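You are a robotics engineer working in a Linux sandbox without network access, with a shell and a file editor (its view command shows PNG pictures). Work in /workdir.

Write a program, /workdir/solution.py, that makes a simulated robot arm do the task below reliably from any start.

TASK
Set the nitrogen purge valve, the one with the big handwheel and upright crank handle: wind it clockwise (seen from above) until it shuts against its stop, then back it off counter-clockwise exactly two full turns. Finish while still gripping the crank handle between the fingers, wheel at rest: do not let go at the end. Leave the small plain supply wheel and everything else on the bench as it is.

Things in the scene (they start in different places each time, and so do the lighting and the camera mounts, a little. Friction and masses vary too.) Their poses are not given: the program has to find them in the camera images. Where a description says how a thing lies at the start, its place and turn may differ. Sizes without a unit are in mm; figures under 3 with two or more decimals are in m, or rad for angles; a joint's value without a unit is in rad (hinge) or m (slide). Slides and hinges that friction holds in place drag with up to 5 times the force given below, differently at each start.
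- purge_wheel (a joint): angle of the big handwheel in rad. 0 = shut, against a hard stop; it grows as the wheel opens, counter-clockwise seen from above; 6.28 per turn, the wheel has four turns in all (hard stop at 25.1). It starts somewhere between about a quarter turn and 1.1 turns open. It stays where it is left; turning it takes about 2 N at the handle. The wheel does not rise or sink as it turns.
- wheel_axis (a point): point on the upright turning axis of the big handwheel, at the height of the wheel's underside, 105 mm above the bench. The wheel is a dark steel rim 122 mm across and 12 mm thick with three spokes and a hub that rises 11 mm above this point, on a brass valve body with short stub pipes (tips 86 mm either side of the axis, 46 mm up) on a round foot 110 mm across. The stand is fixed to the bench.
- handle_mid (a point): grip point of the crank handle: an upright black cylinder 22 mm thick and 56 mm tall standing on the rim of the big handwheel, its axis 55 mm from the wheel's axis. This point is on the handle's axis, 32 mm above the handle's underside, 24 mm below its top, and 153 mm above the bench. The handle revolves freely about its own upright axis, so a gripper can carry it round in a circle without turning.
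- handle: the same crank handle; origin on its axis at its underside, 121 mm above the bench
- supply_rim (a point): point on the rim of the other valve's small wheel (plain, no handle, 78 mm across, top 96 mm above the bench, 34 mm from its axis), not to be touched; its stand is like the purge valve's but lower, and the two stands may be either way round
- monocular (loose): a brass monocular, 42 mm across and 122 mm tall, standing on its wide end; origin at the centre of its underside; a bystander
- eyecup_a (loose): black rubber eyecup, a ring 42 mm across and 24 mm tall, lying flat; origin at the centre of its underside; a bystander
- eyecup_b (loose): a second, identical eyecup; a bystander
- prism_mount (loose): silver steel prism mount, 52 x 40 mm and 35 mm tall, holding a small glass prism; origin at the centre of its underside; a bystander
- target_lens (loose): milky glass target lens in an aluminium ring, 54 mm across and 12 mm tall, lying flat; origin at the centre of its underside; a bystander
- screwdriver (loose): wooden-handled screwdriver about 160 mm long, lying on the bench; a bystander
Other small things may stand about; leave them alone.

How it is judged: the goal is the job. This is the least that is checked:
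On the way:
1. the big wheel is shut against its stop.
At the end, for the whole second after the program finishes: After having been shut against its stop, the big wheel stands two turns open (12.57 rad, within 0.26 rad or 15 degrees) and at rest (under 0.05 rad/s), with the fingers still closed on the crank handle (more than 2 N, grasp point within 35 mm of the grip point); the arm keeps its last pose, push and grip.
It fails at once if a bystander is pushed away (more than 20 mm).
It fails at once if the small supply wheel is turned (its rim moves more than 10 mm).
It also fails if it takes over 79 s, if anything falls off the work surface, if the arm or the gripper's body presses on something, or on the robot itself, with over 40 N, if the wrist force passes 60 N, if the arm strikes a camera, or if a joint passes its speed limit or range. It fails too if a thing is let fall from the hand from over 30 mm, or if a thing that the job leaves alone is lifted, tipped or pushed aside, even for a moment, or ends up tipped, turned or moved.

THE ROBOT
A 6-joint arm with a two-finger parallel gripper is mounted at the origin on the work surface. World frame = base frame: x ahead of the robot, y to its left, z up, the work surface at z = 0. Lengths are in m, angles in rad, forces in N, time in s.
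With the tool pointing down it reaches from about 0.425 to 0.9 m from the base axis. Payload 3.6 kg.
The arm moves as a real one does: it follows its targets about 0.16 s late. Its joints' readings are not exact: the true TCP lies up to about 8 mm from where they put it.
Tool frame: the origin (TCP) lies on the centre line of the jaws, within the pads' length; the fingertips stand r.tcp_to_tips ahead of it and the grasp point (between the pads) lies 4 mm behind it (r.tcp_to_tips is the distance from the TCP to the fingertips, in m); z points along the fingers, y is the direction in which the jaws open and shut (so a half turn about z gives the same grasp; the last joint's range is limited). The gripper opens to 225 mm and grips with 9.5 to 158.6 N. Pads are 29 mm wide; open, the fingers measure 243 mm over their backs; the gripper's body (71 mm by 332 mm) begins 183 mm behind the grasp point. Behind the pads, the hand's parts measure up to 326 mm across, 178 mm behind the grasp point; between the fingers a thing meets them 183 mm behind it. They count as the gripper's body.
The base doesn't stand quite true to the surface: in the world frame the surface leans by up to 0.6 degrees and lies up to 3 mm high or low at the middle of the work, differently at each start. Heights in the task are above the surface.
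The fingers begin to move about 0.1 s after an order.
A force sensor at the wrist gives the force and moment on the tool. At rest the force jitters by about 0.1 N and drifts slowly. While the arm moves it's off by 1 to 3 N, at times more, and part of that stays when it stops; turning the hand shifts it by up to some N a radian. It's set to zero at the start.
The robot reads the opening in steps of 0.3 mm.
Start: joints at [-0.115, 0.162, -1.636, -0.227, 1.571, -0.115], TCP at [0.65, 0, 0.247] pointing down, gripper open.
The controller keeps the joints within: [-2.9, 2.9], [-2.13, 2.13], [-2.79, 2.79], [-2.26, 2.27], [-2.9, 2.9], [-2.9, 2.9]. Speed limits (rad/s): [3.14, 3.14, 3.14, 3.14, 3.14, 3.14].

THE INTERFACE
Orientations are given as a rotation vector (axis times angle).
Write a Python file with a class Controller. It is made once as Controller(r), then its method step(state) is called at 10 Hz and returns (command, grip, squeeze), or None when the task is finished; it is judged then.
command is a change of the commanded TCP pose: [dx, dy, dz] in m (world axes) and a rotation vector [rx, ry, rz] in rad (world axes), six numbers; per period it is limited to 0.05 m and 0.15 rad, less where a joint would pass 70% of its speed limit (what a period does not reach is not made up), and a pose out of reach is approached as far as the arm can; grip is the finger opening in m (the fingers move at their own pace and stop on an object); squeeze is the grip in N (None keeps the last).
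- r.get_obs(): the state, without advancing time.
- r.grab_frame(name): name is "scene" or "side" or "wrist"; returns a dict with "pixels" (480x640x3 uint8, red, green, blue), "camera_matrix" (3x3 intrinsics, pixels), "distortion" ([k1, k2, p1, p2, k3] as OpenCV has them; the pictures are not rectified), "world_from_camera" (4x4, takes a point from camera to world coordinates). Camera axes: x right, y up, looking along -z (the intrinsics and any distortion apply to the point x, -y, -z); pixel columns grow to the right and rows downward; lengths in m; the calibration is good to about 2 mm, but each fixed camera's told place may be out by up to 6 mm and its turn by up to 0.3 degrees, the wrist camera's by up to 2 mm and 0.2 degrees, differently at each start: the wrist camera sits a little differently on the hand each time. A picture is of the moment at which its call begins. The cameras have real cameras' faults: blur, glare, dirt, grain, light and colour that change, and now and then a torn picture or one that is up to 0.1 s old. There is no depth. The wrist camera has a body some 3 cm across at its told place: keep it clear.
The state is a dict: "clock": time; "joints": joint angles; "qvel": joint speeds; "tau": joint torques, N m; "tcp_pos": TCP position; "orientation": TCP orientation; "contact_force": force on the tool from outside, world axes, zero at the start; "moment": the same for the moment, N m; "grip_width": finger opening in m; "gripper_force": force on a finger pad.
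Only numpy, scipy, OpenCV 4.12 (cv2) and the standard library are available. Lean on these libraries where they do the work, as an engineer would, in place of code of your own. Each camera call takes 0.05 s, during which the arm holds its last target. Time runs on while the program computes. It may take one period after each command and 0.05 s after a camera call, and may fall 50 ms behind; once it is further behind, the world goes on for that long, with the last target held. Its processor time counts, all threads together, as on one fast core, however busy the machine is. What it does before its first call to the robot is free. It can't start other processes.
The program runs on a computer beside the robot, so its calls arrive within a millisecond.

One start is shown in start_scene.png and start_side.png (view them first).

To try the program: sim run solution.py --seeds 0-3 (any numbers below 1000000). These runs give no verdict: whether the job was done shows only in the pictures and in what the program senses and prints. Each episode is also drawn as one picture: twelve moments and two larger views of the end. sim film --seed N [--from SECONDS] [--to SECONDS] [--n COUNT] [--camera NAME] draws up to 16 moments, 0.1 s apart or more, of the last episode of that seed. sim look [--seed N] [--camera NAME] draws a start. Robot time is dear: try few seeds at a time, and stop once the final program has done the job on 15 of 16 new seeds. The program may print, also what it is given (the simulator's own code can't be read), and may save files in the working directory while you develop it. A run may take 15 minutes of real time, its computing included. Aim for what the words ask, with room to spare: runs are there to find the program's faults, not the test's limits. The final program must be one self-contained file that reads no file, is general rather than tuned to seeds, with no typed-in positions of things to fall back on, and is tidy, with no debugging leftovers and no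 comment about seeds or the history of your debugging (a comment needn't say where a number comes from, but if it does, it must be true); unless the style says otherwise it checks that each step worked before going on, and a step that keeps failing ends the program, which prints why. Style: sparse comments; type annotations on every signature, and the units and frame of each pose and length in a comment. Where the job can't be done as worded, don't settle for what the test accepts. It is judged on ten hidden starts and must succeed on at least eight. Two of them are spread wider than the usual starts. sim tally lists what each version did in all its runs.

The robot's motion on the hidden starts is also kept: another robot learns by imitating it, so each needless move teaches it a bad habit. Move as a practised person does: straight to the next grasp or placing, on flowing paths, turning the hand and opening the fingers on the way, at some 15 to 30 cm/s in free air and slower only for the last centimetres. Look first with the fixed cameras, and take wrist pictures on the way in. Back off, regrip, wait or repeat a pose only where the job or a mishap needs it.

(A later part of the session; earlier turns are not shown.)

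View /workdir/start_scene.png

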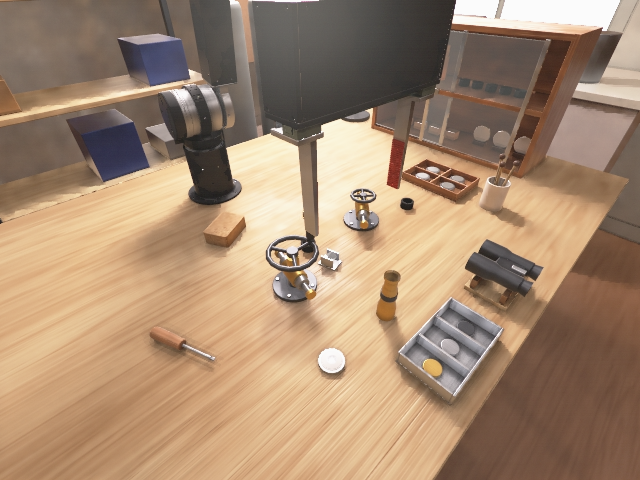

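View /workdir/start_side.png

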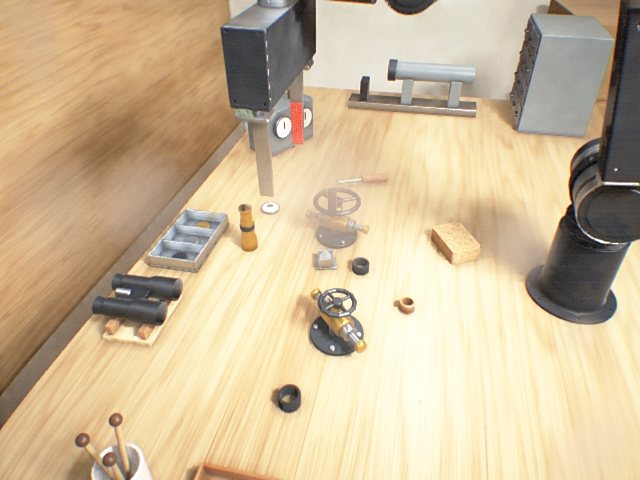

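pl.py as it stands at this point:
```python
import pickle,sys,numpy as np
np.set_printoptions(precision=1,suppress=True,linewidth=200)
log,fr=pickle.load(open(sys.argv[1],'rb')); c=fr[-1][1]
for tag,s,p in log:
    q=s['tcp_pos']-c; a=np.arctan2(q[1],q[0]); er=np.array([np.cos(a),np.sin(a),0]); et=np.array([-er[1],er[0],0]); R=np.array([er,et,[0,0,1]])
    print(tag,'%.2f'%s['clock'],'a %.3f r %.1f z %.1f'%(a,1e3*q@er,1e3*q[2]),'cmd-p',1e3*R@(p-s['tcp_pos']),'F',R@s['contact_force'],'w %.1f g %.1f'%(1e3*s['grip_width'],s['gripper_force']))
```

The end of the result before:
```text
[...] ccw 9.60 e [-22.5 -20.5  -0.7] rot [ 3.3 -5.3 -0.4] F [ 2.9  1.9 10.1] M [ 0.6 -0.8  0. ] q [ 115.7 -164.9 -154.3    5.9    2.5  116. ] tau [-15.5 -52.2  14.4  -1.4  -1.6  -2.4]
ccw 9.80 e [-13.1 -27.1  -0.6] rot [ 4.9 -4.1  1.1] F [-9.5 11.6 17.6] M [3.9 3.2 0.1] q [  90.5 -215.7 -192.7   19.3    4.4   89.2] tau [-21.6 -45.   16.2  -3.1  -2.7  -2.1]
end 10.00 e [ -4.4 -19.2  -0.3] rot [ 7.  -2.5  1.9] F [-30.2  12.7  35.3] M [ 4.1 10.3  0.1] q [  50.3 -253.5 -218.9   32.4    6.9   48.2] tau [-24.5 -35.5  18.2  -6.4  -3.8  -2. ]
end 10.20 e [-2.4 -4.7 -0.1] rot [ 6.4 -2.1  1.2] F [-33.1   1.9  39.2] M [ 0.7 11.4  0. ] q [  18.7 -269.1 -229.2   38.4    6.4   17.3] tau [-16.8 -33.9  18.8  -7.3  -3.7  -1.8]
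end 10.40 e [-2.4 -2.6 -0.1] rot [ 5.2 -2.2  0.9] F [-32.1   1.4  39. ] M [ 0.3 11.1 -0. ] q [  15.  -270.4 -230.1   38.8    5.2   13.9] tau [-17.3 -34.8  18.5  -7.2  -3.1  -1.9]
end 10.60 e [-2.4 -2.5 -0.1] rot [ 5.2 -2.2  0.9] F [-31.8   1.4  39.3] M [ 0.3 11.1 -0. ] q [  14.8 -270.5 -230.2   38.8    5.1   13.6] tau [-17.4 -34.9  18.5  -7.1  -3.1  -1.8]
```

```bash
cd /workdir; cat > solution.py <<'E'
"""Shut the purge valve by its crank, then open it two turns and keep hold of the handle.

Lengths are in m, angles in rad, forces in N. Points and directions are in the world frame;
wheel angles count counter-clockwise from world x, seen from above. The hand points down throughout.
"""
from __future__ import annotations

from typing import Any, Generator, Optional

import cv2
import numpy as np
from scipy.ndimage import map_coordinates

cv2.setNumThreads(1)

Motion = Generator[np.ndarray, None, None]  # yields one TCP target (m, world frame) per period

UP = np.array([0.0, 0.0, 1.0])
TURN = 2 * np.pi
PERIOD = 0.1  # s

# Valve geometry, m; heights are above the bench.
CRANK_RADIUS = 0.055
RIM_RADIUS, RIM_TUBE, RIM_Z = 0.054, 0.006, 0.111
SPOKE_TUBE = 0.004
HANDLE_TUBE, HANDLE_BOTTOM, HANDLE_TOP = 0.011, 0.121, 0.177

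# Area searched for the wheel's axis: x and y in m, world frame.
SEARCH_LOW, SEARCH_HIGH, SEARCH_STEP = np.array([0.25, -0.55]), np.array([1.0, 0.55]), 0.003
MIN_RIM_SCORE = 0.35

GRASP_Z, CLEAR_Z = 0.151, 0.25  # TCP heights, m, world frame
APPROACH_OPENING = 0.07  # m
TRAVEL_SPEED = 0.2  # mean, m/s
SQUEEZE = 20.0
BUMP_FORCE = 12.0
ATTEMPTS = 3

SHUT_RATE, OPEN_RATE = 0.65, 1.9  # rad/s
SPIN_UP = 2.5  # rad/s^2
MOST_DRAG = 12.0
STOP_MARGIN = 4.0  # force beyond the running drag that marks the stop
JAM_FORCE = 48.0
RADIAL_GIVE, VERTICAL_GIVE = 3e-5, 8e-6  # m per N and period
SERVO_SMOOTHING = 0.08  # s
ANGLE_TOLERANCE = 0.04


class StepFailed(Exception):
    """A step of the job did not work."""


def radial(angle: np.ndarray | float) -> np.ndarray:
    """Level unit vector(s) at the given angle(s), world frame."""
    return np.stack([np.cos(angle), np.sin(angle), np.zeros_like(angle)], axis=-1)


def wrap(angle: float) -> float:
    return (angle + np.pi) % TURN - np.pi


def ease(progress: float) -> float:
    progress = min(max(progress, 0.0), 1.0)
    return progress**2 * (3 - 2 * progress)


def grid(reach: float, step: float) -> np.ndarray:
    """Square grid (n, 3) of level offsets, m, world axes."""
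    ticks = np.arange(-reach, reach + step / 2, step)
    x, y = np.meshgrid(ticks, ticks)
    return np.stack([x.ravel(), y.ravel(), np.zeros(x.size)], axis=-1)


class View:
    """One calibrated picture, scored against the wheel modelled as dark tubes.

    Points are in m, world frame; an `axis` is the point where the wheel's axis meets z = 0.
    """

    def __init__(self, frame: dict[str, Any]) -> None:
        pose = np.asarray(frame["world_from_camera"])
        self.origin = pose[:3, 3]
        self.axes = pose[:3, :3] * [1, -1, -1]  # OpenCV's camera axes in the world frame
        self.matrix = np.asarray(frame["camera_matrix"])
        self.distortion = np.asarray(frame["distortion"])
        red = frame["pixels"][..., 0].astype(np.float32)  # wood and brass are brightest in red
        self.shade = np.log(cv2.GaussianBlur(red, (0, 0), 0.7) + 12)

    def project(self, points: np.ndarray) -> np.ndarray:
        """Pixels of points (..., 3); unlike cv2.projectPoints, cheap in bulk and safe far off axis."""
        local = (points - self.origin) @ self.axes
        xy = local[..., :2] / np.maximum(local[..., 2:], 1e-3)
        r2 = np.minimum((xy**2).sum(-1, keepdims=True), 1.0)
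        k1, k2, _, _, k3 = self.distortion
        xy = xy * (1 + r2 * (k1 + r2 * (k2 + r2 * k3)))
        return xy * np.diag(self.matrix)[:2] + self.matrix[:2, 2]

    def sample(self, points: np.ndarray) -> np.ndarray:
        """Log brightness at points (..., 3); NaN outside the picture."""
        u, v = np.moveaxis(self.project(points), -1, 0)
        return map_coordinates(self.shade, [v, u], order=1, cval=np.nan)

    def tube_score(self, points: np.ndarray, along: np.ndarray, radius: float) -> np.ndarray:
        """Edge evidence, -1 to 1, for each of m dark tubes through points (m, n, 3)."""
        sight = points - self.origin
        across = np.cross(along, sight)
        across /= np.linalg.norm(across, axis=-1, keepdims=True)
        gap = max(1.3 * np.linalg.norm(sight[0, 0]) / self.matrix[0, 0], 0.002)
        offsets = np.array([-radius - gap, radius + gap, gap - radius, radius - gap])
        shade = self.sample(points[..., None, :] + across[..., None, :] * offsets[:, None])
        return np.nan_to_num(np.tanh((shade[..., :2] - shade[..., 2:]) / 0.4)).mean(axis=(1, 2))

    def handle_score(self, axis: np.ndarray, angles: np.ndarray) -> np.ndarray:
        heights = np.linspace(HANDLE_BOTTOM + 0.008, HANDLE_TOP - 0.003, 10)
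        points = axis + CRANK_RADIUS * radial(angles)[:, None] + heights[:, None] * UP
        return self.tube_score(points, UP, HANDLE_TUBE)

    def spoke_score(self, axis: np.ndarray, angles: np.ndarray) -> np.ndarray:
        """The handle stands at the end of one of the three spokes."""
        along = np.repeat(radial(angles[:, None] + np.arange(3) * TURN / 3), 6, axis=1)
        spans = np.tile(np.linspace(0.018, 0.044, 6), 3)
        return self.tube_score(axis + along * spans[:, None] + RIM_Z * UP, along, SPOKE_TUBE)

    def fit_rim(self, axis: np.ndarray) -> tuple[np.ndarray, float]:
        """The axis that best fits this picture near a first guess, and its score."""
        angles = np.linspace(0, TURN, 48, endpoint=False)
        rim = RIM_RADIUS * radial(angles) + RIM_Z * UP
        for shifts in (grid(0.018, 0.002), grid(0.002, 0.0005)):
            scores = self.tube_score(axis + shifts[:, None] + rim, radial(angles + np.pi / 2), RIM_TUBE)
            axis = axis + shifts[scores.argmax()]
        return axis, float(scores.max())

    def rim_map(self) -> np.ndarray:
        """Rim evidence, 0 to 1, for an axis near each cell of the search area (rows x, columns y)."""
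        x, y = np.meshgrid(*map(np.arange, SEARCH_LOW, SEARCH_HIGH, [SEARCH_STEP] * 2), indexing="ij")
        plan = self.sample(np.stack([x, y, np.full_like(x, RIM_Z)], axis=-1)).astype(np.float32)
        sight = np.append((SEARCH_LOW + SEARCH_HIGH) / 2, RIM_Z) - self.origin

        def shifted(offset: np.ndarray) -> np.ndarray:
            move = np.array([[1, 0, -offset[1] / SEARCH_STEP], [0, 1, -offset[0] / SEARCH_STEP]])
            return cv2.warpAffine(plan, move, plan.shape[::-1], borderValue=np.nan)

        votes = []
        for out in radial(np.linspace(0, TURN, 32, endpoint=False)):
            width = RIM_TUBE * np.hypot(1, sight @ out / sight[2]) + 0.005
            sides = np.minimum(shifted(out * (RIM_RADIUS - width)), shifted(out * (RIM_RADIUS + width)))
            votes.append(np.nan_to_num(np.clip((sides - shifted(out * RIM_RADIUS)) / 0.4, -0.3, 1)))
        return cv2.dilate(np.maximum(np.mean(votes, axis=0), 0), np.ones((5, 5)))


def find_wheel(views: list[View]) -> tuple[np.ndarray, float]:
    """The big wheel's axis (m, world frame, z = 0) and the handle's angle about it."""
    votes = cv2.GaussianBlur(sum(view.rim_map() for view in views), (0, 0), 1)
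    cell = np.array(np.unravel_index(votes.argmax(), votes.shape))
    guess = np.append(SEARCH_LOW + SEARCH_STEP * cell, 0.0)
    fits = [(view, *view.fit_rim(guess)) for view in views]
    fits = [(view, axis) for view, axis, score in fits if score > MIN_RIM_SCORE]
    if not fits:
        raise StepFailed("no camera shows the big handwheel")
    angles = np.radians(np.arange(0.0, 360.0, 2.0))
    scores = sum(view.handle_score(axis, angles) + view.spoke_score(axis, angles) for view, axis in fits)
    return np.mean([axis for _, axis in fits], axis=0), float(angles[scores.argmax()])


class Crank:
    """The circle on which the gripped handle carries the TCP, and compliant targets along it."""

    def __init__(self, tcp: np.ndarray, target: np.ndarray, angle: float) -> None:
        self.centre = tcp - CRANK_RADIUS * radial(angle)  # m, world frame
        self.covariance = np.eye(3) * 0.002**2  # of the centre, m^2
        self.height = float(target[2])  # commanded TCP height, m, world frame
        self.stretch = 0.0  # added to the commanded radius, m
        self.angle = angle  # measured, not wrapped
        self.push = 0.0  # counter-clockwise force of the handle on the hand

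    def angle_of(self, tcp: np.ndarray, near: float) -> float:
        x, y, _ = tcp - self.centre
        return near + wrap(np.arctan2(y, x) - near)

    def update(self, tcp: np.ndarray, force: np.ndarray) -> None:
        """Refine the centre (Kalman step on the known radius) and give way to forces off the circle."""
        out = radial(self.angle_of(tcp, self.angle))
        self.covariance += np.eye(3) * 0.0001**2
        gain = self.covariance @ out / (out @ self.covariance @ out + 0.0006**2)
        self.centre += gain * ((tcp - self.centre) @ out - CRANK_RADIUS)
        self.covariance -= np.outer(gain, out @ self.covariance)
        self.angle = self.angle_of(tcp, self.angle)
        self.push = float(force @ radial(self.angle + np.pi / 2))
        self.stretch += RADIAL_GIVE * float(force @ out)
        self.height += VERTICAL_GIVE * float(force[2])

    def target(self, angle: float, rate: float) -> np.ndarray:
        """TCP target (m, world frame), widened by as much as the servos cut the curve at this rate."""
        radius = CRANK_RADIUS * np.hypot(1, rate * SERVO_SMOOTHING) + self.stretch
        return np.append((self.centre + radius * radial(angle))[:2], self.height)


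class Controller:
    def __init__(self, r: Any) -> None:
        self.robot = r
        self.state: dict[str, Any] = r.get_obs()
        self.target = np.array(self.state["tcp_pos"], dtype=float)  # commanded TCP, m, world frame
        self.opening = APPROACH_OPENING  # m
        self.force_zero = np.zeros(3)
        self.job = self.run()

    def step(self, state: dict[str, Any]) -> Optional[tuple[np.ndarray, float, float]]:
        self.state = state
        try:
            target = next(self.job)
        except StopIteration:
            return None
        except StepFailed as failure:
            print(f"Stopped: {failure}")
            return None
        move, self.target = target - self.target, target
        return np.append(move, np.zeros(3)), self.opening, SQUEEZE

    @property
    def tcp(self) -> np.ndarray:
        """Measured TCP position, m, world frame."""
        return np.asarray(self.state["tcp_pos"])

    @property
    def force(self) -> np.ndarray:
        """Outside force on the hand, N, world axes."""
        return np.asarray(self.state["contact_force"]) - self.force_zero

    def holds_handle(self) -> bool:
        width_error = abs(self.state["grip_width"] - 2 * HANDLE_TUBE)  # m
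        return width_error < 0.005 and self.state["gripper_force"] > SQUEEZE / 3

    def run(self) -> Motion:
        crank = yield from self.take_handle()
        yield from self.shut(crank)
        yield from self.back_off(crank)

    def take_handle(self) -> Generator[np.ndarray, None, Crank]:
        for attempt in range(1, ATTEMPTS + 1):
            try:
                views = [View(self.robot.grab_frame(name)) for name in ("scene", "side", "wrist")]
                angle = yield from self.approach(*find_wheel(views))
                yield from self.close_fingers()
                return Crank(self.tcp, self.target, angle)
            except StepFailed as failure:
                print(f"Grasp attempt {attempt}: {failure}")
                yield from self.withdraw()
        raise StepFailed("could not take hold of the crank handle")

    def approach(self, axis: np.ndarray, angle: float) -> Generator[np.ndarray, None, float]:
        """Sweep over the handle and down round it, steered by wrist pictures; returns its angle."""
        start = self.target
        goal = aim = axis + CRANK_RADIUS * radial(angle)  # m, world frame, z = 0
        travel = max(1.1, float(np.linalg.norm((goal - start)[:2])) / TRAVEL_SPEED)  # s
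        sink_from, sink_time = travel - 0.45, 1.3  # s
        sightings: list[np.ndarray] = []  # axis x, y, z and handle angle
        pictures = 0
        elapsed = 0.0
        while elapsed < sink_from + sink_time:
            elapsed += PERIOD
            if elapsed > travel + 0.05 and pictures < 3:
                pictures += 1
                view = View(self.robot.grab_frame("wrist"))
                seen, score = view.fit_rim(axis)
                if score > MIN_RIM_SCORE:
                    angles = angle + np.radians(np.arange(-10.0, 10.5, 0.5))
                    sightings.append(np.append(seen, angles[view.spoke_score(seen, angles).argmax()]))
                    best = np.median(sightings, axis=0)
                    goal = best[:3] + CRANK_RADIUS * radial(best[3])
                elif pictures == 3 and not sightings:
                    raise StepFailed("the wrist camera does not show the wheel below the hand")
            if elapsed > travel and self.force[2] > BUMP_FORCE:
                raise StepFailed("the fingers met something on the way down")
            aim = aim + 0.5 * (goal - aim)
            level = start[:2] + (aim - start)[:2] * ease(elapsed / travel)
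            yield np.append(level, start[2] + (GRASP_Z - start[2]) * ease((elapsed - sink_from) / sink_time))
        return float(np.median(sightings, axis=0)[3])

    def close_fingers(self) -> Motion:
        self.opening = 0.0
        for _ in range(12):
            yield self.target
            if self.holds_handle():
                return
            if self.state["grip_width"] > 4 * HANDLE_TUBE and self.state["gripper_force"] < 0.5:
                self.force_zero = np.array(self.state["contact_force"])
        raise StepFailed(f"the fingers closed to {self.state['grip_width']:.3f} m, not on the handle")

    def withdraw(self) -> Motion:
        self.opening = APPROACH_OPENING
        start = self.target
        for progress in np.linspace(0.1, 1.3, 13):
            yield np.append(start[:2], start[2] + (CLEAR_Z - start[2]) * ease(progress))

    def wind(self, crank: Crank, angle: float, rate: float) -> Motion:
        """One period of cranking towards an angle, with the grip and the load checked after it."""
        yield crank.target(angle, rate)
        crank.update(self.tcp, self.force)
        if self.state["grip_width"] < HANDLE_TUBE:
            raise StepFailed("the handle slipped out of the fingers")
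        if np.linalg.norm(self.force) > JAM_FORCE:
            raise StepFailed("the crank is jammed")

    def shut(self, crank: Crank) -> Motion:
        """Wind clockwise until the wheel stands still under more than its running drag."""
        first = command = crank.angle
        rate = 0.0
        drags: list[float] = []
        while first - command < 2 * TURN:
            rate = min(SHUT_RATE, rate + SPIN_UP * PERIOD)
            command -= rate * PERIOD
            yield from self.wind(crank, command, rate)
            drag = float(np.median(drags[-12:])) if len(drags) >= 5 else MOST_DRAG
            if crank.push > drag + STOP_MARGIN:
                command, rate = crank.angle - 0.04, 0.0
                for _ in range(3):
                    before = crank.angle
                    yield from self.wind(crank, command, rate)
                if abs(crank.angle - before) < 0.01 and crank.push > drag + STOP_MARGIN:
                    return
            elif first - crank.angle > 0.05:
                drags.append(crank.push)
        raise StepFailed("the wheel did not meet its stop")

    def back_off(self, crank: Crank) -> Motion:
        """Wind two turns counter-clockwise, which brings the TCP back to where it met the stop."""
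        stop_tcp, stop_angle = self.tcp.copy(), crank.angle
        command, rate = stop_angle, 0.0

        def goal() -> float:
            return crank.angle_of(stop_tcp, stop_angle) + 2 * TURN

        while (left := goal() - command) > 1e-3:
            rate = min(OPEN_RATE, rate + SPIN_UP * PERIOD, np.sqrt(1.5 * SPIN_UP * left), left / PERIOD)
            command += rate * PERIOD
            yield from self.wind(crank, command, rate)
        for _ in range(30):
            before = crank.angle
            yield from self.wind(crank, command, 0.0)
            if abs(crank.angle - before) > 0.003:
                continue
            error = goal() - crank.angle
            if abs(error) < ANGLE_TOLERANCE and self.holds_handle():
                print(f"Shut, then opened {(crank.angle - goal()) / TURN + 2:.3f} turns")
                return
            command += 0.5 * error
        raise StepFailed("the wheel did not come to rest two turns open with the handle held")
E
cat > devtail.py <<'E'

import pickle,os
_C=Controller
class _R:
    def __init__(s,r,fr): s.r=r; s.fr=fr
    def get_obs(s): return s.r.get_obs()
    def grab_frame(s,n):
        f=s.r.grab_frame(n); s.fr.append((n,f)); return f
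class Controller(_C):
    def __init__(s,r):
        s.fr=[]; s.log=[]; s.tag='go'; s.ck=None; s.snaps={}; s.raw=r
        super().__init__(_R(r,s.fr))
    def snap(s,k,names=('scene','side','wrist')): s.snaps[k]={n:s.raw.grab_frame(n) for n in names}
    def shut(s,c):
        s.ck=c; s.tag='cw'; s.snap('grasp',('wrist',)); yield from super().shut(c)
    def back_off(s,c):
        s.tag='ccw'; s.snap('stop'); yield from super().back_off(c)
    def step(s,st):
        o=super().step(st); c=s.ck
        s.log.append((s.tag,st,s.target.copy(),None if c is None else (c.centre.copy(),c.angle,c.stretch,c.height,c.push)))
        if o is None:
            s.snap('end'); os.makedirs('e',exist_ok=True); pickle.dump((s.log,s.fr,s.snaps),open('e/%d.pkl'%os.getpid(),'wb')); print('log',os.getpid())
        return o
E
cat > pl.py <<'E'
import pickle,sys,numpy as np
import matplotlib; matplotlib.use('Agg')
E
python3 pl.py; cat > pl.py <<'E'
import pickle,sys,numpy as np
np.set_printoptions(precision=1,suppress=True,linewidth=200)
log,fr,sn=pickle.load(open('e/%s.pkl'%sys.argv[1],'rb'))
for tag,s,p,k in log:
    if k is None: print(tag,'%.2f'%s['clock'],1e3*s['tcp_pos'],1e3*p,s['contact_force'],'w %.1f'%(1e3*s['grip_width'])); continue
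    c,a,st,h,push=k; q=s['tcp_pos']-c; er=np.array([np.cos(a),np.sin(a),0]); et=np.array([-er[1],er[0],0]); R=np.array([er,et,[0,0,1]])
    print(tag,'%.2f'%s['clock'],'a %.3f'%a,1e3*c[:2],'st %.1f h %.1f'%(1e3*st,1e3*h),'F',R@s['contact_force'],'w %.1f g %.1f'%(1e3*s['grip_width'],s['gripper_force']))
E
rm e/*; cat solution.py devtail.py > dev.py; sim run dev.py --seeds 0-1
```

```text
seed 0: ran (23.42 s, 0.17 s of it while the program computed)
  peaks (forces smoothed over 0.04 s; joint_speed as a share of its limit): {'wrist_N': 42.59, 'joint_speed': 0.1}
  printed:
    Shut, then opened 1.994 turns
    log 6116
seed 1: ran (16.77 s, 0.17 s of it while the program computed)
  peaks (forces smoothed over 0.04 s; joint_speed as a share of its limit): {'wrist_N': 35.16, 'joint_speed': 0.18}
  printed:
    Stopped: the handle slipped out of the fingers
    log 6117
seed 0 drawn, picture: /workdir/pics/film_20_0.png
seed 1 drawn, picture: /workdir/pics/film_20_1.png
2 run
Traceback (most recent call last):
  File "/workdir/pl.py", line 2, in <module>
    import matplotlib; matplotlib.use('Agg')
    ^^^^^^^^^^^^^^^^^
ModuleNotFoundError: No module named 'matplotlib'
```

```bash
cd /workdir; python3 pl.py 6116 | awk 'NR<45||NR%2'; python3 pl.py 6117 | tail -n +22
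```

```text
go 0.00 [649.7   0.  246. ] [647.2   2.6 246. ] [0. 0. 0.] w 224.8
go 0.42 [649.7   0.1 246. ] [640.3   9.8 246. ] [-0.1 -0.   0.2] w 224.8
go 0.52 [648.9   0.7 246.6] [629.9  20.4 246. ] [ 1.9 -1.6  0.7] w 216.5
go 0.62 [642.8   6.1 246.2] [617.   33.6 246. ] [ 0.3 -1.1 -0.3] w 203.6
go 0.72 [634.   15.5 246.3] [602.7  48.2 246. ] [ 0.5 -1.1  0.2] w 190.2
go 0.82 [622.5  27.9 246.6] [588.   63.4 246. ] [-0.3 -0.5  0.6] w 176.7
go 0.92 [609.1  41.9 246.8] [573.7  78.1 245.6] [ 0.2 -0.3 -0.4] w 163.3
go 1.02 [594.8  56.7 246.8] [560.8  91.2 242.5] [0.5 0.3 0.2] w 149.9
go 1.12 [580.6  71.4 246.5] [550.4 101.9 236.8] [-0.8  1.1  0.9] w 136.1
go 1.22 [567.4  85.  244.5] [543.5 109.  229.1] [-0.1  1.2  0.7] w 122.7
go 1.32 [556.1  96.5 240. ] [541.  111.6 219.8] [-1.7  1.3  0.7] w 109.3
go 1.42 [547.7 105.  233.2] [540.5 111.3 209.4] [-1.7  1.8  0.5] w 95.8
go 1.57 [541.9 110.6 222.1] [540.2 111.1 198.5] [-0.7  1.  -0.2] w 75.5
go 1.72 [541.4 111.2 214.7] [540.1 110.8 187.6] [-0.1  0.6  2.1] w 70.4
go 1.87 [540.8 111.2 202.9] [540.  110.7 177.3] [0.  0.  0.8] w 70.1
go 1.97 [540.8 111.2 193.8] [540.  110.7 168. ] [ 0.5 -0.2  0.7] w 70.1
go 2.07 [540.5 111.2 183.3] [540.  110.6 160.2] [ 0.1 -0.3 -0.3] w 70.1
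go 2.17 [540.3 111.1 173.5] [540.  110.6 154.5] [-0.3  0.1 -0.3] w 70.1
go 2.27 [540.2 111.1 165. ] [540.  110.6 151.4] [-0.1  0.2 -0. ] w 70.1
go 2.37 [540.1 111.1 158.2] [539.9 110.6 151. ] [-0.3  0.1 -0.9] w 70.1
go 2.47 [540.  111.1 153.9] [539.9 110.6 151. ] [ 0.1  0.2 -0.6] w 70.1
go 2.57 [540.1 111.1 152.2] [539.9 110.6 151. ] [ 0.1 -0.1 -0.1] w 70.1
go 2.67 [540.2 111.1 151.8] [539.9 110.6 151. ] [-0.   0.4  0.2] w 61.8
go 2.77 [540.2 111.1 151.7] [539.9 110.6 151. ] [0.1 0.6 0.2] w 48.9
go 2.87 [540.2 111.1 151.6] [539.9 110.6 151. ] [-0.2  0.3  0.4] w 35.5
go 2.97 [540.2 111.1 151.6] [539.9 110.6 151. ] [ 1.3 -3.   1.7] w 22.0
cw 3.07 a 6.240 [485.3 113.5] st 0.0 h 151.0 F [0.7 1.2 1.3] w 21.7 g 20.0
cw 3.22 a 6.240 [485.3 113.5] st 0.0 h 151.0 F [1.  1.2 1.4] w 21.7 g 20.0
cw 3.32 a 6.229 [485.3 113.5] st -0.1 h 151.0 F [-2.7  2.6  2.2] w 21.7 g 20.0
cw 3.42 a 6.195 [485.5 113.4] st -0.4 h 151.2 F [-9.8  2.5 18.2] w 21.7 g 20.0
cw 3.52 a 6.152 [485.6 113. ] st -1.0 h 151.5 F [-20.1   2.5  36.5] w 21.7 g 20.1
cw 3.62 a 6.110 [485.7 112.4] st -1.5 h 151.8 F [-19.    2.5  37.2] w 21.7 g 20.0
cw 3.72 a 6.049 [485.8 112.1] st -1.9 h 152.0 F [-12.3   2.6  29.7] w 21.7 g 20.0
cw 3.82 a 5.978 [485.8 112. ] st -2.1 h 152.2 F [-5.1  2.7 22. ] w 21.7 g 20.0
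cw 3.92 a 5.905 [485.8 112.1] st -2.1 h 152.3 F [-0.8  2.6 15.4] w 21.7 g 20.0
cw 4.02 a 5.834 [485.8 112.3] st -2.0 h 152.4 F [ 1.8  2.8 11.8] w 21.7 g 20.0
cw 4.12 a 5.768 [485.8 112.4] st -1.9 h 152.4 F [4.5 2.4 8.7] w 21.7 g 20.0
cw 4.22 a 5.704 [485.8 112.5] st -1.7 h 152.5 F [5.7 2.7 6.8] w 21.7 g 20.0
cw 4.32 a 5.642 [485.8 112.5] st -1.5 h 152.5 F [5.5 2.8 4.9] w 21.7 g 20.0
cw 4.42 a 5.580 [485.8 112.5] st -1.4 h 152.6 F [4.9 2.7 4. ] w 21.7 g 20.0
cw 4.52 a 5.518 [485.8 112.5] st -1.2 h 152.6 F [4.6 2.6 3. ] w 21.7 g 20.0
cw 4.62 a 5.455 [485.8 112.5] st -1.1 h 152.6 F [4.2 2.7 1.7] w 21.7 g 20.0
cw 4.72 a 5.390 [485.8 112.5] st -0.9 h 152.6 F [ 4.6  2.5 -1.5] w 21.7 g 20.0
cw 4.82 a 5.327 [485.8 112.5] st -0.8 h 152.6 F [ 4.5  3.5 -3.1] w 21.7 g 20.0
cw 4.92 a 5.257 [485.8 112.5] st -0.6 h 152.5 F [ 6.2  2.9 -3.9] w 21.7 g 20.0
cw 5.12 a 5.127 [485.8 112.5] st -0.3 h 152.5 F [ 4.7  2.3 -3.5] w 21.7 g 20.0
cw 5.32 a 4.995 [485.8 112.5] st 0.0 h 152.4 F [ 4.5  2.6 -3.6] w 21.7 g 20.0
cw 5.52 a 4.858 [485.8 112.5] st 0.3 h 152.3 F [ 4.4  2.6 -3.9] w 21.7 g 20.0
cw 5.72 a 4.703 [485.8 112.5] st 0.5 h 152.2 F [ 2.4  2.8 -9.5] w 21.7 g 20.0
cw 5.92 a 4.558 [485.7 112.5] st 0.3 h 152.0 F [ -7.6   2.8 -17.1] w 21.7 g 20.0
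cw 6.12 a 4.435 [485.6 112.4] st -0.4 h 151.7 F [-13.9   2.4 -18.9] w 21.7 g 20.0
cw 6.32 a 4.315 [485.6 112.3] st -1.1 h 151.4 F [ -9.9   2.4 -17.1] w 21.7 g 20.0
cw 6.52 a 4.195 [485.6 112.3] st -1.3 h 151.1 F [ -3.2   2.4 -14.1] w 21.7 g 20.0
cw 6.72 a 4.068 [485.7 112.4] st -1.3 h 150.9 F [  0.2   2.7 -12.7] w 21.7 g 20.0
cw 6.92 a 3.940 [485.7 112.4] st -1.0 h 150.8 F [ 6.6  2.1 -8.2] w 21.7 g 20.0
cw 7.12 a 3.815 [485.8 112.4] st -0.5 h 150.7 F [ 7.8  2.3 -5.5] w 21.7 g 20.0
cw 7.32 a 3.687 [485.8 112.4] st -0.0 h 150.6 F [ 7.   2.6 -4.7] w 21.7 g 20.0
cw 7.52 a 3.558 [485.8 112.4] st 0.3 h 150.5 F [ 5.5  2.5 -4.6] w 21.7 g 20.0
cw 7.72 a 3.427 [485.8 112.4] st 0.7 h 150.4 F [ 4.4  2.3 -4.4] w 21.7 g 20.0
cw 7.92 a 3.296 [485.7 112.4] st 0.8 h 150.4 F [-0.6  1.8 -4.8] w 21.7 g 20.0
cw 8.12 a 3.170 [485.4 112.6] st -0.5 h 150.1 F [-30.6   2.4 -16.6] w 21.7 g 20.0
cw 8.32 a 3.051 [485.1 112.8] st -2.3 h 150.0 F [-23.3   2.9  -2.7] w 21.7 g 20.0
cw 8.52 a 2.922 [485.1 112.8] st -2.6 h 150.2 F [ 0.1  2.4 19.4] w 21.7 g 20.0
cw 8.72 a 2.794 [485.2 112.7] st -2.2 h 150.6 F [ 5.6  2.6 23.6] w 21.7 g 20.0
cw 8.92 a 2.671 [485.3 112.6] st -2.0 h 150.9 F [ 3.4  2.7 19.3] w 21.7 g 20.0
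cw 9.12 a 2.550 [485.3 112.5] st -1.9 h 151.2 F [ 2.3  2.9 16.7] w 21.7 g 20.0
cw 9.32 a 2.427 [485.4 112.4] st -1.7 h 151.4 F [ 2.6  2.4 15.2] w 21.7 g 20.0
cw 9.52 a 2.303 [485.4 112.3] st -1.6 h 151.7 F [ 3.1  2.6 13.6] w 21.7 g 20.0
cw 9.72 a 2.178 [485.4 112.1] st -1.4 h 151.9 F [ 3.6  2.8 12.2] w 21.7 g 20.0
cw 9.92 a 2.053 [485.4 112. ] st -1.2 h 152.0 F [ 4.4  2.5 11. ] w 21.7 g 20.0
cw 10.12 a 1.928 [485.4 111.9] st -0.9 h 152.2 F [4.8 2.1 9.4] w 21.7 g 20.0
cw 10.32 a 1.802 [485.4 111.8] st -0.6 h 152.3 F [5.4 2.6 7.9] w 21.7 g 20.0
cw 10.52 a 1.679 [485.4 111.7] st -0.4 h 152.4 F [1.3 2.6 6.6] w 21.7 g 20.0
cw 10.72 a 1.561 [485.4 111.7] st -0.8 h 152.5 F [-6.2  2.6  7.5] w 21.7 g 20.0
cw 10.92 a 1.440 [485.3 111.7] st -0.9 h 152.6 F [2.9 3.3 3.7] w 21.7 g 20.0
cw 11.12 a 1.276 [485.3 111.6] st -0.6 h 152.6 F [ 6.   2.6 -2.3] w 21.7 g 20.0
cw 11.32 a 1.145 [485.2 111.5] st -0.2 h 152.5 F [ 7.7  2.7 -3.2] w 21.7 g 20.0
cw 11.52 a 1.016 [485.1 111.5] st 0.3 h 152.4 F [ 9.3  2.6 -4.8] w 21.7 g 20.0
cw 11.72 a 0.886 [485.1 111.5] st 0.9 h 152.3 F [10.3  2.5 -5.9] w 21.7 g 20.0
cw 11.92 a 0.752 [485.  111.5] st 1.5 h 152.2 F [11.   2.2 -6.6] w 21.7 g 20.0
cw 12.12 a 0.617 [485.  111.5] st 2.1 h 152.1 F [ 9.8  2.5 -6.4] w 21.7 g 20.0
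cw 12.32 a 0.481 [485.  111.5] st 2.6 h 152.0 F [ 8.2  2.7 -5.7] w 21.7 g 20.0
cw 12.52 a 0.344 [485.1 111.5] st 3.0 h 151.9 F [ 6.8  2.9 -4.8] w 21.7 g 20.0
cw 12.72 a 0.207 [485.1 111.5] st 3.3 h 151.9 F [ 4.8  2.6 -4.2] w 21.7 g 20.0
cw 12.92 a 0.063 [485.2 111.4] st 2.8 h 151.8 F [-13.9   2.4  -0.6] w 21.7 g 20.0
cw 13.12 a -0.062 [485.7 111.1] st 0.9 h 151.9 F [-34.4   3.4   8.9] w 21.7 g 20.0
cw 13.32 a -0.185 [486.  110.9] st -0.7 h 152.1 F [-20.3   2.9   7.8] w 21.7 g 20.0
cw 13.52 a -0.323 [486.1 110.9] st -0.9 h 152.0 F [-0.7  3.3 -7.3] w 21.7 g 20.0
cw 13.72 a -0.409 [485.8 111.1] st -0.5 h 151.7 F [  8.3  25.1 -24.5] w 21.7 g 19.8
ccw 13.92 a -0.411 [485.6 111.4] st -0.0 h 151.3 F [  8.5  25.4 -25.2] w 21.7 g 19.8
ccw 14.27 a -0.405 [485.4 111.5] st 0.5 h 150.9 F [  9.3  11.1 -22.1] w 21.7 g 19.9
ccw 14.47 a -0.345 [485.4 111.5] st 0.4 h 151.0 F [-4.4 -3.2  6. ] w 21.7 g 19.9
ccw 14.67 a -0.134 [485.3 111.5] st 0.3 h 151.0 F [-0.5 -3.7  3.3] w 21.7 g 19.9
ccw 14.87 a 0.190 [485.3 111.5] st 0.2 h 151.1 F [-3.3 -3.4  4.5] w 21.7 g 19.9
ccw 15.07 a 0.510 [485.6 112. ] st -1.2 h 151.3 F [-25.6  -3.1  12.7] w 21.7 g 19.9
ccw 15.27 a 0.871 [485.6 112.1] st -1.7 h 151.3 F [ 0.2 -3.6 -4.9] w 21.7 g 20.0
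ccw 15.47 a 1.296 [485.6 111.9] st -1.5 h 151.2 F [ 4.5 -2.9 -8.4] w 21.7 g 20.0
ccw 15.67 a 1.674 [485.7 111.7] st -1.2 h 150.9 F [  5.7  -4.2 -17.5] w 21.7 g 20.0
ccw 15.87 a 2.053 [485.7 111.7] st -1.4 h 150.7 F [ -4.8  -3.4 -15. ] w 21.7 g 19.9
ccw 16.07 a 2.432 [485.7 111.6] st -1.2 h 150.5 F [ 7.4 -3.  -6.2] w 21.7 g 20.0
ccw 16.27 a 2.797 [485.9 111.6] st -0.3 h 150.5 F [17.5 -2.8  4.1] w 21.7 g 20.0
ccw 16.47 a 3.181 [486.2 111.7] st 1.2 h 150.7 F [25.4 -3.2 12.9] w 21.7 g 20.0
ccw 16.67 a 3.568 [486.2 111.7] st 1.2 h 150.7 F [-20.4  -3.1  -9. ] w 21.7 g 20.0
ccw 16.87 a 3.910 [486.2 111.6] st 0.4 h 150.7 F [-8.8 -2.8  5.9] w 21.7 g 19.9
ccw 17.07 a 4.304 [486.2 111.9] st 0.5 h 150.9 F [ 3.6 -2.7 11.9] w 21.7 g 19.9
ccw 17.27 a 4.690 [486.2 112.1] st 0.9 h 151.1 F [ 4.9 -3.1  9.3] w 21.7 g 19.9
ccw 17.47 a 5.068 [486.2 112.1] st 0.6 h 151.2 F [-2.9 -2.8  8.2] w 21.7 g 20.0
ccw 17.67 a 5.446 [486.1 112.2] st 0.9 h 151.2 F [ 6.  -3.   1.5] w 21.7 g 19.9
ccw 17.87 a 5.824 [485.9 112.2] st 1.7 h 151.2 F [14.2 -2.7 -6. ] w 21.7 g 19.9
ccw 18.07 a 6.218 [485.7 112.2] st 2.8 h 151.0 F [ 19.6  -2.5 -12.1] w 21.7 g 20.0
ccw 18.27 a 6.622 [485.6 112.2] st 3.5 h 150.9 F [ 6.3 -2.8 -5.5] w 21.7 g 20.0
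ccw 18.47 a 6.966 [485.9 112.5] st 2.0 h 151.1 F [-22.9  -3.6  13.4] w 21.7 g 19.9
ccw 18.67 a 7.360 [485.9 112.4] st 1.6 h 151.1 F [-2.8 -2.9 -2.2] w 21.7 g 20.0
ccw 18.87 a 7.769 [485.9 112.2] st 1.3 h 151.0 F [-4.  -2.7 -5.9] w 21.7 g 20.0
ccw 19.07 a 8.153 [486. 112.] st 0.8 h 150.8 F [-12.4  -2.3 -13. ] w 21.7 g 20.0
ccw 19.27 a 8.534 [486. 112.] st -0.1 h 150.6 F [-10.8  -2.5 -16.1] w 21.7 g 20.0
ccw 19.47 a 8.896 [486.1 112. ] st -0.4 h 150.4 F [ -3.4  -2.7 -12. ] w 21.7 g 20.0
ccw 19.67 a 9.265 [486.3 112. ] st 0.1 h 150.4 F [13.8 -3.4  6.6] w 21.7 g 20.0
ccw 19.87 a 9.657 [486.7 112.1] st 1.5 h 150.6 F [24.  -2.7 17. ] w 21.7 g 20.0
ccw 20.07 a 9.996 [486.6 112. ] st 0.6 h 150.6 F [-17.6  -3.    1.9] w 21.7 g 20.0
ccw 20.27 a 10.375 [486.6 112.1] st 0.6 h 150.9 F [ 3.3 -2.6 16.7] w 21.7 g 20.0
ccw 20.47 a 10.766 [486.7 112.3] st 1.0 h 151.1 F [ 7.4 -3.3 14.6] w 21.7 g 20.0
ccw 20.67 a 11.147 [486.6 112.4] st 1.2 h 151.3 F [-3.4 -2.6 11.3] w 21.7 g 20.0
ccw 20.87 a 11.487 [486.7 112.3] st 1.2 h 151.4 F [ 2.7 -2.4  7.9] w 21.7 g 20.0
ccw 21.07 a 11.752 [486.6 112.4] st 1.7 h 151.5 F [ 8.7 -2.4  2.5] w 21.7 g 20.0
ccw 21.27 a 11.942 [486.6 112.4] st 2.3 h 151.5 F [10.4 -1.9 -0.5] w 21.7 g 20.0
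ccw 21.47 a 12.042 [486.6 112.4] st 2.8 h 151.5 F [ 6.8 -2.   0.4] w 21.7 g 20.0
ccw 21.67 a 12.069 [486.7 112.3] st 2.8 h 151.5 F [-3.6 -2.3  5.5] w 21.7 g 20.0
ccw 21.87 a 12.093 [486.8 112.3] st 2.4 h 151.7 F [-7.7 -2.   9.8] w 21.7 g 20.0
go 2.58 [463.4 -55.3 152.4] [463.1 -54.9 151. ] [ 0.1  0.3 -0.2] w 70.1
go 2.67 [463.5 -55.1 151.9] [463.1 -54.9 151. ] [0.3 0.4 0.2] w 61.8
go 2.77 [463.5 -55.  151.7] [463.1 -54.9 151. ] [0.  0.4 0.3] w 48.9
go 2.88 [463.5 -55.  151.7] [463.1 -54.9 151. ] [0.1 0.6 0.2] w 35.5
go 2.98 [463.4 -55.7 151.7] [463.1 -54.9 151. ] [ 0.7 -8.3 -1. ] w 22.0
cw 3.08 a 2.461 [506.2 -90.3] st 0.0 h 151.0 F [-5.1  2.8 -3.3] w 21.7 g 20.0
cw 3.23 a 2.461 [506.2 -90.3] st -0.2 h 151.0 F [-5.   2.6 -0.1] w 21.7 g 20.0
cw 3.33 a 2.453 [506.2 -90.4] st -0.1 h 151.2 F [ 3.3  7.3 21.3] w 21.7 g 20.0
cw 3.42 a 2.418 [506.2 -90.5] st 0.0 h 151.5 F [ 3.9  7.1 36. ] w 21.7 g 20.0
cw 3.52 a 2.363 [506.2 -90.5] st 0.1 h 151.7 F [ 2.   7.2 32.6] w 21.7 g 20.0
cw 3.62 a 2.303 [506.2 -90.6] st 0.0 h 151.9 F [-2.   7.  28.1] w 21.7 g 20.0
cw 3.73 a 2.242 [506.2 -90.7] st -0.1 h 152.1 F [-4.7  6.8 25. ] w 21.7 g 20.0
cw 3.83 a 2.181 [506.1 -90.8] st -0.3 h 152.3 F [-4.5  7.2 24.5] w 21.7 g 20.0
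cw 3.92 a 2.119 [506.  -90.9] st -0.4 h 152.5 F [-4.6  7.3 23.6] w 21.7 g 20.0
cw 4.03 a 2.055 [505.9 -91. ] st -0.5 h 152.7 F [-3.6  7.7 23.6] w 21.7 g 20.0
cw 4.12 a 1.993 [505.8 -91.2] st -0.6 h 152.9 F [-2.7  7.2 23.6] w 21.7 g 20.0
cw 4.22 a 1.931 [505.6 -91.3] st -0.7 h 153.1 F [-1.3  7.  23.3] w 21.7 g 20.0
cw 4.33 a 1.869 [505.5 -91.4] st -0.7 h 153.3 F [ 0.3  7.  23.4] w 21.7 g 20.0
cw 4.42 a 1.809 [505.4 -91.5] st -0.7 h 153.4 F [ 1.3  7.1 23.3] w 21.7 g 20.0
cw 4.53 a 1.748 [505.4 -91.6] st -0.6 h 153.6 F [ 3.   6.5 22.5] w 21.7 g 20.0
cw 4.62 a 1.688 [505.3 -91.6] st -0.5 h 153.8 F [ 4.   6.7 21.8] w 21.7 g 20.0
cw 4.72 a 1.626 [505.2 -91.7] st -0.4 h 153.9 F [ 3.5  6.9 20.5] w 21.7 g 20.0
cw 4.83 a 1.566 [505.2 -91.7] st -0.3 h 154.1 F [ 3.8  6.9 19.1] w 21.7 g 20.0
cw 4.92 a 1.505 [505.1 -91.7] st -0.2 h 154.2 F [ 3.5  7.3 17.9] w 21.7 g 20.0
cw 5.03 a 1.443 [505.1 -91.8] st -0.1 h 154.4 F [ 3.4  7.2 17. ] w 21.7 g 20.0
cw 5.12 a 1.381 [505.1 -91.8] st 0.0 h 154.5 F [ 3.4  6.9 16.2] w 21.7 g 20.0
cw 5.22 a 1.320 [505.1 -91.8] st 0.1 h 154.6 F [ 2.8  7.2 14.9] w 21.7 g 20.0
cw 5.33 a 1.259 [505.1 -91.8] st -0.0 h 154.7 F [-2.2  7.4 14.1] w 21.7 g 20.0
cw 5.42 a 1.201 [505.2 -91.7] st -0.3 h 154.8 F [-8.4  7.1 13.2] w 21.7 g 20.0
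cw 5.53 a 1.142 [505.2 -91.7] st -0.6 h 154.9 F [-9.4  6.9 13. ] w 21.7 g 20.0
cw 5.62 a 1.082 [505.2 -91.7] st -0.8 h 155.0 F [-6.5  7.5 11.5] w 21.7 g 20.0
cw 5.72 a 1.020 [505.2 -91.7] st -0.8 h 155.1 F [-1.4  7.4  9.3] w 21.7 g 20.0
cw 5.83 a 0.960 [505.2 -91.7] st -0.8 h 155.2 F [-0.2  7.2  7.8] w 21.7 g 20.0
cw 5.92 a 0.900 [505.2 -91.7] st -0.8 h 155.2 F [0.9 7.7 6. ] w 21.7 g 20.0
cw 6.03 a 0.839 [505.2 -91.7] st -0.8 h 155.2 F [1.9 7.3 4.7] w 21.7 g 20.0
cw 6.12 a 0.791 [505.2 -91.7] st -0.9 h 155.4 F [-4.  26.5 17.1] w 21.7 g 20.1
cw 6.22 a 0.772 [505.5 -91.7] st -1.0 h 155.5 F [-1.1 26.8 15. ] w 21.7 g 20.0
cw 6.33 a 0.776 [505.7 -91.6] st -1.1 h 155.5 F [-4.2 19.8  1.8] w 21.7 g 20.0
cw 6.42 a 0.785 [505.9 -91.5] st -1.1 h 155.5 F [-0.1  6.7 -5. ] w 21.7 g 20.0
cw 6.53 a 0.786 [506.  -91.5] st -1.1 h 155.4 F [ 0.4  5.3 -5.8] w 21.7 g 20.0
cw 6.62 a 0.786 [506.1 -91.4] st -1.1 h 155.4 F [ 0.7  5.7 -5.6] w 21.7 g 20.0
cw 6.72 a 0.787 [506.1 -91.4] st -1.1 h 155.3 F [ 0.3  5.6 -5.4] w 21.7 g 20.0
cw 6.83 a 0.774 [506.2 -91.4] st -1.1 h 155.4 F [-1.6 28.1 15.8] w 21.7 g 20.0
cw 6.92 a 0.757 [506.4 -91.2] st -1.1 h 155.5 F [ 1.6 27.6 12.6] w 21.7 g 20.0
cw 7.03 a 0.761 [506.6 -91.1] st -1.2 h 155.5 F [-4.1 18.  -0.1] w 21.7 g 20.0
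cw 7.12 a 0.769 [506.7 -91. ] st -1.2 h 155.5 F [ 1.8  5.9 -6.9] w 21.7 g 20.0
cw 7.22 a 0.770 [506.8 -91. ] st -1.1 h 155.4 F [ 2.5  4.2 -7.7] w 21.7 g 20.0
cw 7.33 a 0.770 [506.9 -90.9] st -1.1 h 155.3 F [ 2.6  4.2 -7.8] w 21.7 g 20.0
cw 7.42 a 0.770 [507.  -90.8] st -1.0 h 155.3 F [ 3.4  5.1 -7.7] w 21.7 g 20.0
cw 7.53 a 0.759 [507.1 -90.8] st -1.0 h 155.3 F [ 0.1 26.4  8.8] w 21.7 g 20.0
cw 7.62 a 0.741 [507.3 -90.7] st -0.9 h 155.4 F [ 3.5 27.4  7. ] w 21.7 g 20.0
cw 7.72 a 0.746 [507.4 -90.5] st -1.0 h 155.4 F [-3.3 17.5 -5.4] w 21.7 g 20.0
cw 7.83 a 0.753 [507.5 -90.5] st -0.9 h 155.3 F [  3.1   5.9 -10.7] w 21.7 g 20.0
cw 7.92 a 0.754 [507.6 -90.4] st -0.8 h 155.2 F [  3.6   4.1 -11.3] w 21.7 g 20.0
cw 8.03 a 0.754 [507.7 -90.3] st -0.7 h 155.1 F [  3.7   4.3 -11.4] w 21.7 g 20.0
cw 8.12 a 0.754 [507.8 -90.3] st -0.6 h 155.0 F [  3.6   4.1 -11.1] w 21.7 g 20.0
cw 8.22 a 0.742 [507.9 -90.2] st -0.7 h 155.1 F [-1.6 27.  12.4] w 21.7 g 20.0
cw 8.32 a 0.725 [508.1 -90.1] st -0.6 h 155.2 F [ 2.6 27.4 10.1] w 21.7 g 20.0
cw 8.43 a 0.730 [508.3 -89.9] st -0.7 h 155.1 F [-4.5 17.6 -2.1] w 21.7 g 20.0
cw 8.53 a 0.737 [508.4 -89.8] st -0.7 h 155.1 F [ 1.8  6.6 -7.8] w 21.7 g 20.0
cw 8.62 a 0.738 [508.5 -89.7] st -0.6 h 155.0 F [ 2.5  4.7 -8.2] w 21.7 g 20.0
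cw 8.72 a 0.738 [508.6 -89.7] st -0.6 h 154.9 F [ 2.7  5.1 -8.3] w 21.7 g 20.0
cw 8.82 a 0.738 [508.7 -89.6] st -0.5 h 154.9 F [ 2.4  5.1 -8.2] w 21.7 g 20.0
cw 8.93 a 0.726 [508.8 -89.5] st -0.5 h 155.0 F [-1.3 27.6 13.3] w 21.7 g 20.0
cw 9.03 a 0.710 [509.  -89.4] st -0.5 h 155.1 F [ 2.3 27.4 10.7] w 21.7 g 20.0
cw 9.12 a 0.715 [509.2 -89.3] st -0.6 h 155.1 F [-4.9 17.7 -0.2] w 21.7 g 20.0
cw 9.22 a 0.721 [509.3 -89.2] st -0.6 h 155.0 F [ 1.2  7.3 -6.1] w 21.7 g 20.0
cw 9.32 a 0.722 [509.4 -89.1] st -0.6 h 155.0 F [ 1.6  5.9 -6.6] w 21.7 g 20.0
cw 9.43 a 0.722 [509.5 -89. ] st -0.5 h 154.9 F [ 1.6  6.  -6.8] w 21.7 g 20.0
cw 9.53 a 0.722 [509.6 -89. ] st -0.5 h 154.8 F [ 1.5  5.7 -6.7] w 21.7 g 20.0
cw 9.62 a 0.711 [509.7 -88.9] st -0.5 h 154.9 F [-0.6 27.4 13.5] w 21.7 g 20.0
cw 9.72 a 0.696 [509.9 -88.8] st -0.5 h 155.0 F [ 2.2 27.4 10.8] w 21.7 g 20.0
cw 9.82 a 0.701 [510.1 -88.7] st -0.6 h 155.0 F [-4.8 17.3  1.1] w 21.7 g 20.0
cw 9.93 a 0.706 [510.2 -88.6] st -0.6 h 155.0 F [ 0.4  8.1 -5.5] w 21.7 g 20.0
cw 10.03 a 0.708 [510.3 -88.5] st -0.6 h 154.9 F [ 1.1  6.6 -6.3] w 21.7 g 20.0
cw 10.12 a 0.707 [510.4 -88.4] st -0.6 h 154.9 F [ 1.2  6.6 -6. ] w 21.7 g 20.0
cw 10.22 a 0.708 [510.5 -88.4] st -0.5 h 154.8 F [ 1.1  6.6 -6.3] w 21.7 g 20.0
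cw 10.32 a 0.697 [510.6 -88.3] st -0.6 h 154.9 F [-0.3 27.3 12.9] w 21.7 g 20.0
cw 10.43 a 0.682 [510.8 -88.2] st -0.5 h 155.0 F [ 2.1 27.9 10.5] w 21.7 g 20.0
cw 10.53 a 0.688 [511.  -88.1] st -0.7 h 155.0 F [-5.  17.2  1.1] w 21.7 g 20.0
cw 10.62 a 0.693 [511.1 -88. ] st -0.7 h 155.0 F [ 0.4  8.1 -5.6] w 21.7 g 20.0
cw 10.72 a 0.694 [511.3 -87.9] st -0.6 h 154.9 F [ 0.9  6.7 -6.3] w 21.7 g 20.0
cw 10.82 a 0.694 [511.3 -87.8] st -0.6 h 154.9 F [ 0.9  6.8 -6.2] w 21.7 g 20.0
cw 10.93 a 0.694 [511.4 -87.8] st -0.6 h 154.8 F [ 1.   6.7 -6. ] w 21.7 g 20.0
cw 11.03 a 0.684 [511.5 -87.7] st -0.6 h 154.9 F [ 0.4 27.  11.8] w 21.7 g 20.0
cw 11.12 a 0.670 [511.7 -87.6] st -0.5 h 155.0 F [ 2.3 27.8  9.9] w 21.7 g 20.0
cw 11.22 a 0.675 [511.9 -87.5] st -0.7 h 155.0 F [-4.9 17.   1.8] w 21.7 g 20.0
cw 11.32 a 0.681 [512.  -87.4] st -0.7 h 155.0 F [ 0.   8.4 -5.3] w 21.7 g 20.0
cw 11.43 a 0.682 [512.1 -87.4] st -0.7 h 154.9 F [ 1.   7.1 -5.9] w 21.7 g 20.0
cw 11.53 a 0.681 [512.2 -87.3] st -0.7 h 154.9 F [ 0.7  7.3 -5.9] w 21.7 g 20.0
cw 11.62 a 0.681 [512.3 -87.2] st -0.6 h 154.8 F [ 0.7  7.1 -6. ] w 21.7 g 20.0
cw 11.72 a 0.672 [512.4 -87.2] st -0.6 h 154.9 F [ 0.5 26.5 10.9] w 21.7 g 20.0
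cw 11.82 a 0.658 [512.6 -87.1] st -0.6 h 155.0 F [ 2.2 27.6  9.3] w 21.7 g 20.0
cw 11.93 a 0.664 [512.8 -87. ] st -0.7 h 155.0 F [-4.7 16.7  2.1] w 21.7 g 20.0
cw 12.03 a 0.669 [512.9 -86.9] st -0.7 h 154.9 F [-0.1  8.4 -5.2] w 21.7 g 20.0
cw 12.12 a 0.670 [513.  -86.9] st -0.7 h 154.9 F [ 0.6  7.1 -5.8] w 21.7 g 20.0
cw 12.22 a 0.670 [513.1 -86.8] st -0.7 h 154.8 F [ 0.5  7.1 -5.5] w 21.7 g 20.0
cw 12.32 a 0.670 [513.2 -86.7] st -0.7 h 154.8 F [ 0.7  7.2 -5.7] w 21.7 g 20.0
cw 12.43 a 0.661 [513.2 -86.7] st -0.7 h 154.9 F [ 1.3 25.7  9.9] w 21.7 g 20.0
cw 12.53 a 0.647 [513.4 -86.6] st -0.6 h 154.9 F [ 3.1 26.8  8.3] w 21.4 g 20.0
cw 12.62 a 0.653 [513.6 -86.5] st -0.7 h 155.0 F [-4.1 16.2  2.5] w 21.4 g 20.0
cw 12.72 a 0.658 [513.7 -86.4] st -0.8 h 154.9 F [-0.5  9.2 -4.6] w 21.4 g 20.0
cw 12.82 a 0.659 [513.8 -86.4] st -0.8 h 154.9 F [ 0.3  8.  -5.1] w 21.4 g 20.0
cw 12.93 a 0.659 [513.9 -86.3] st -0.8 h 154.8 F [ 0.1  7.7 -5.1] w 21.4 g 20.0
cw 13.03 a 0.659 [514.  -86.3] st -0.8 h 154.8 F [ 0.2  8.  -5. ] w 21.4 g 20.0
cw 13.12 a 0.649 [514.  -86.2] st -0.7 h 154.8 F [ 2.4 25.   8.6] w 21.4 g 20.0
cw 13.22 a 0.637 [514.2 -86.2] st -0.6 h 154.9 F [ 4.6 25.2  5.8] w 21.2 g 19.7
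cw 13.32 a 0.643 [514.4 -86.1] st -0.6 h 154.9 F [-2.3 14.2  2.1] w 21.2 g 19.6
cw 13.43 a 0.647 [514.6 -86. ] st -0.7 h 154.9 F [-0.5  9.  -4.1] w 21.2 g 19.8
cw 13.53 a 0.648 [514.7 -85.9] st -0.7 h 154.8 F [-0.   8.  -4.7] w 21.2 g 19.8
cw 13.62 a 0.648 [514.7 -85.9] st -0.7 h 154.8 F [ 0.2  8.  -4.5] w 21.2 g 19.8
cw 13.72 a 0.648 [514.8 -85.8] st -0.7 h 154.8 F [-0.   8.1 -4.6] w 21.2 g 19.8
cw 13.82 a 0.638 [514.9 -85.8] st -0.6 h 154.8 F [ 2.5 24.3  7.5] w 21.2 g 19.6
cw 13.93 a 0.624 [515.1 -85.7] st -0.4 h 154.8 F [ 8.2 21.6  1.7] w 20.6 g 19.1
cw 14.03 a 0.631 [515.3 -85.6] st -0.4 h 154.8 F [ 0.7 10.5  0.1] w 20.6 g 18.9
cw 14.12 a 0.634 [515.5 -85.5] st -0.4 h 154.8 F [ 0.8  7.7 -6.1] w 20.6 g 19.1
cw 14.22 a 0.635 [515.6 -85.5] st -0.3 h 154.7 F [ 0.7  6.7 -6.3] w 20.6 g 19.2
cw 14.32 a 0.635 [515.7 -85.4] st -0.3 h 154.7 F [ 0.9  6.8 -6.3] w 20.6 g 19.2
cw 14.43 a 0.635 [515.8 -85.3] st -0.3 h 154.6 F [ 0.9  6.6 -6.4] w 20.6 g 19.2
cw 14.53 a 0.624 [515.9 -85.3] st -0.1 h 154.6 F [ 6.2 20.1  4.9] w 20.6 g 17.8
cw 14.62 a 0.609 [516.2 -85.2] st 0.3 h 154.6 F [13.5 15.5 -2.4] w 18.9 g 18.8
cw 14.72 a 0.617 [516.4 -85.1] st 0.4 h 154.6 F [ 5.3  5.4 -3.7] w 18.9 g 18.4
cw 14.82 a 0.621 [516.6 -85. ] st 0.6 h 154.6 F [ 5.   1.9 -4.5] w 18.9 g 18.8
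cw 14.93 a 0.622 [516.8 -84.9] st 0.7 h 154.5 F [ 5.1  0.9 -4.9] w 18.9 g 19.0
cw 15.03 a 0.622 [517.  -84.8] st 0.9 h 154.5 F [ 5.2  0.8 -5. ] w 18.9 g 19.0
cw 15.12 a 0.622 [517.1 -84.8] st 1.0 h 154.5 F [ 4.8  1.5 -1.9] w 18.9 g 18.9
cw 15.22 a 0.600 [517.3 -84.7] st 1.5 h 154.4 F [16.3 10.4 -4.5] w 17.2 g 18.0
cw 15.32 a 0.560 [518.1 -84.9] st 1.7 h 154.4 F [ 6.7  0.8 -2.6] w 5.4 g 1.8
```

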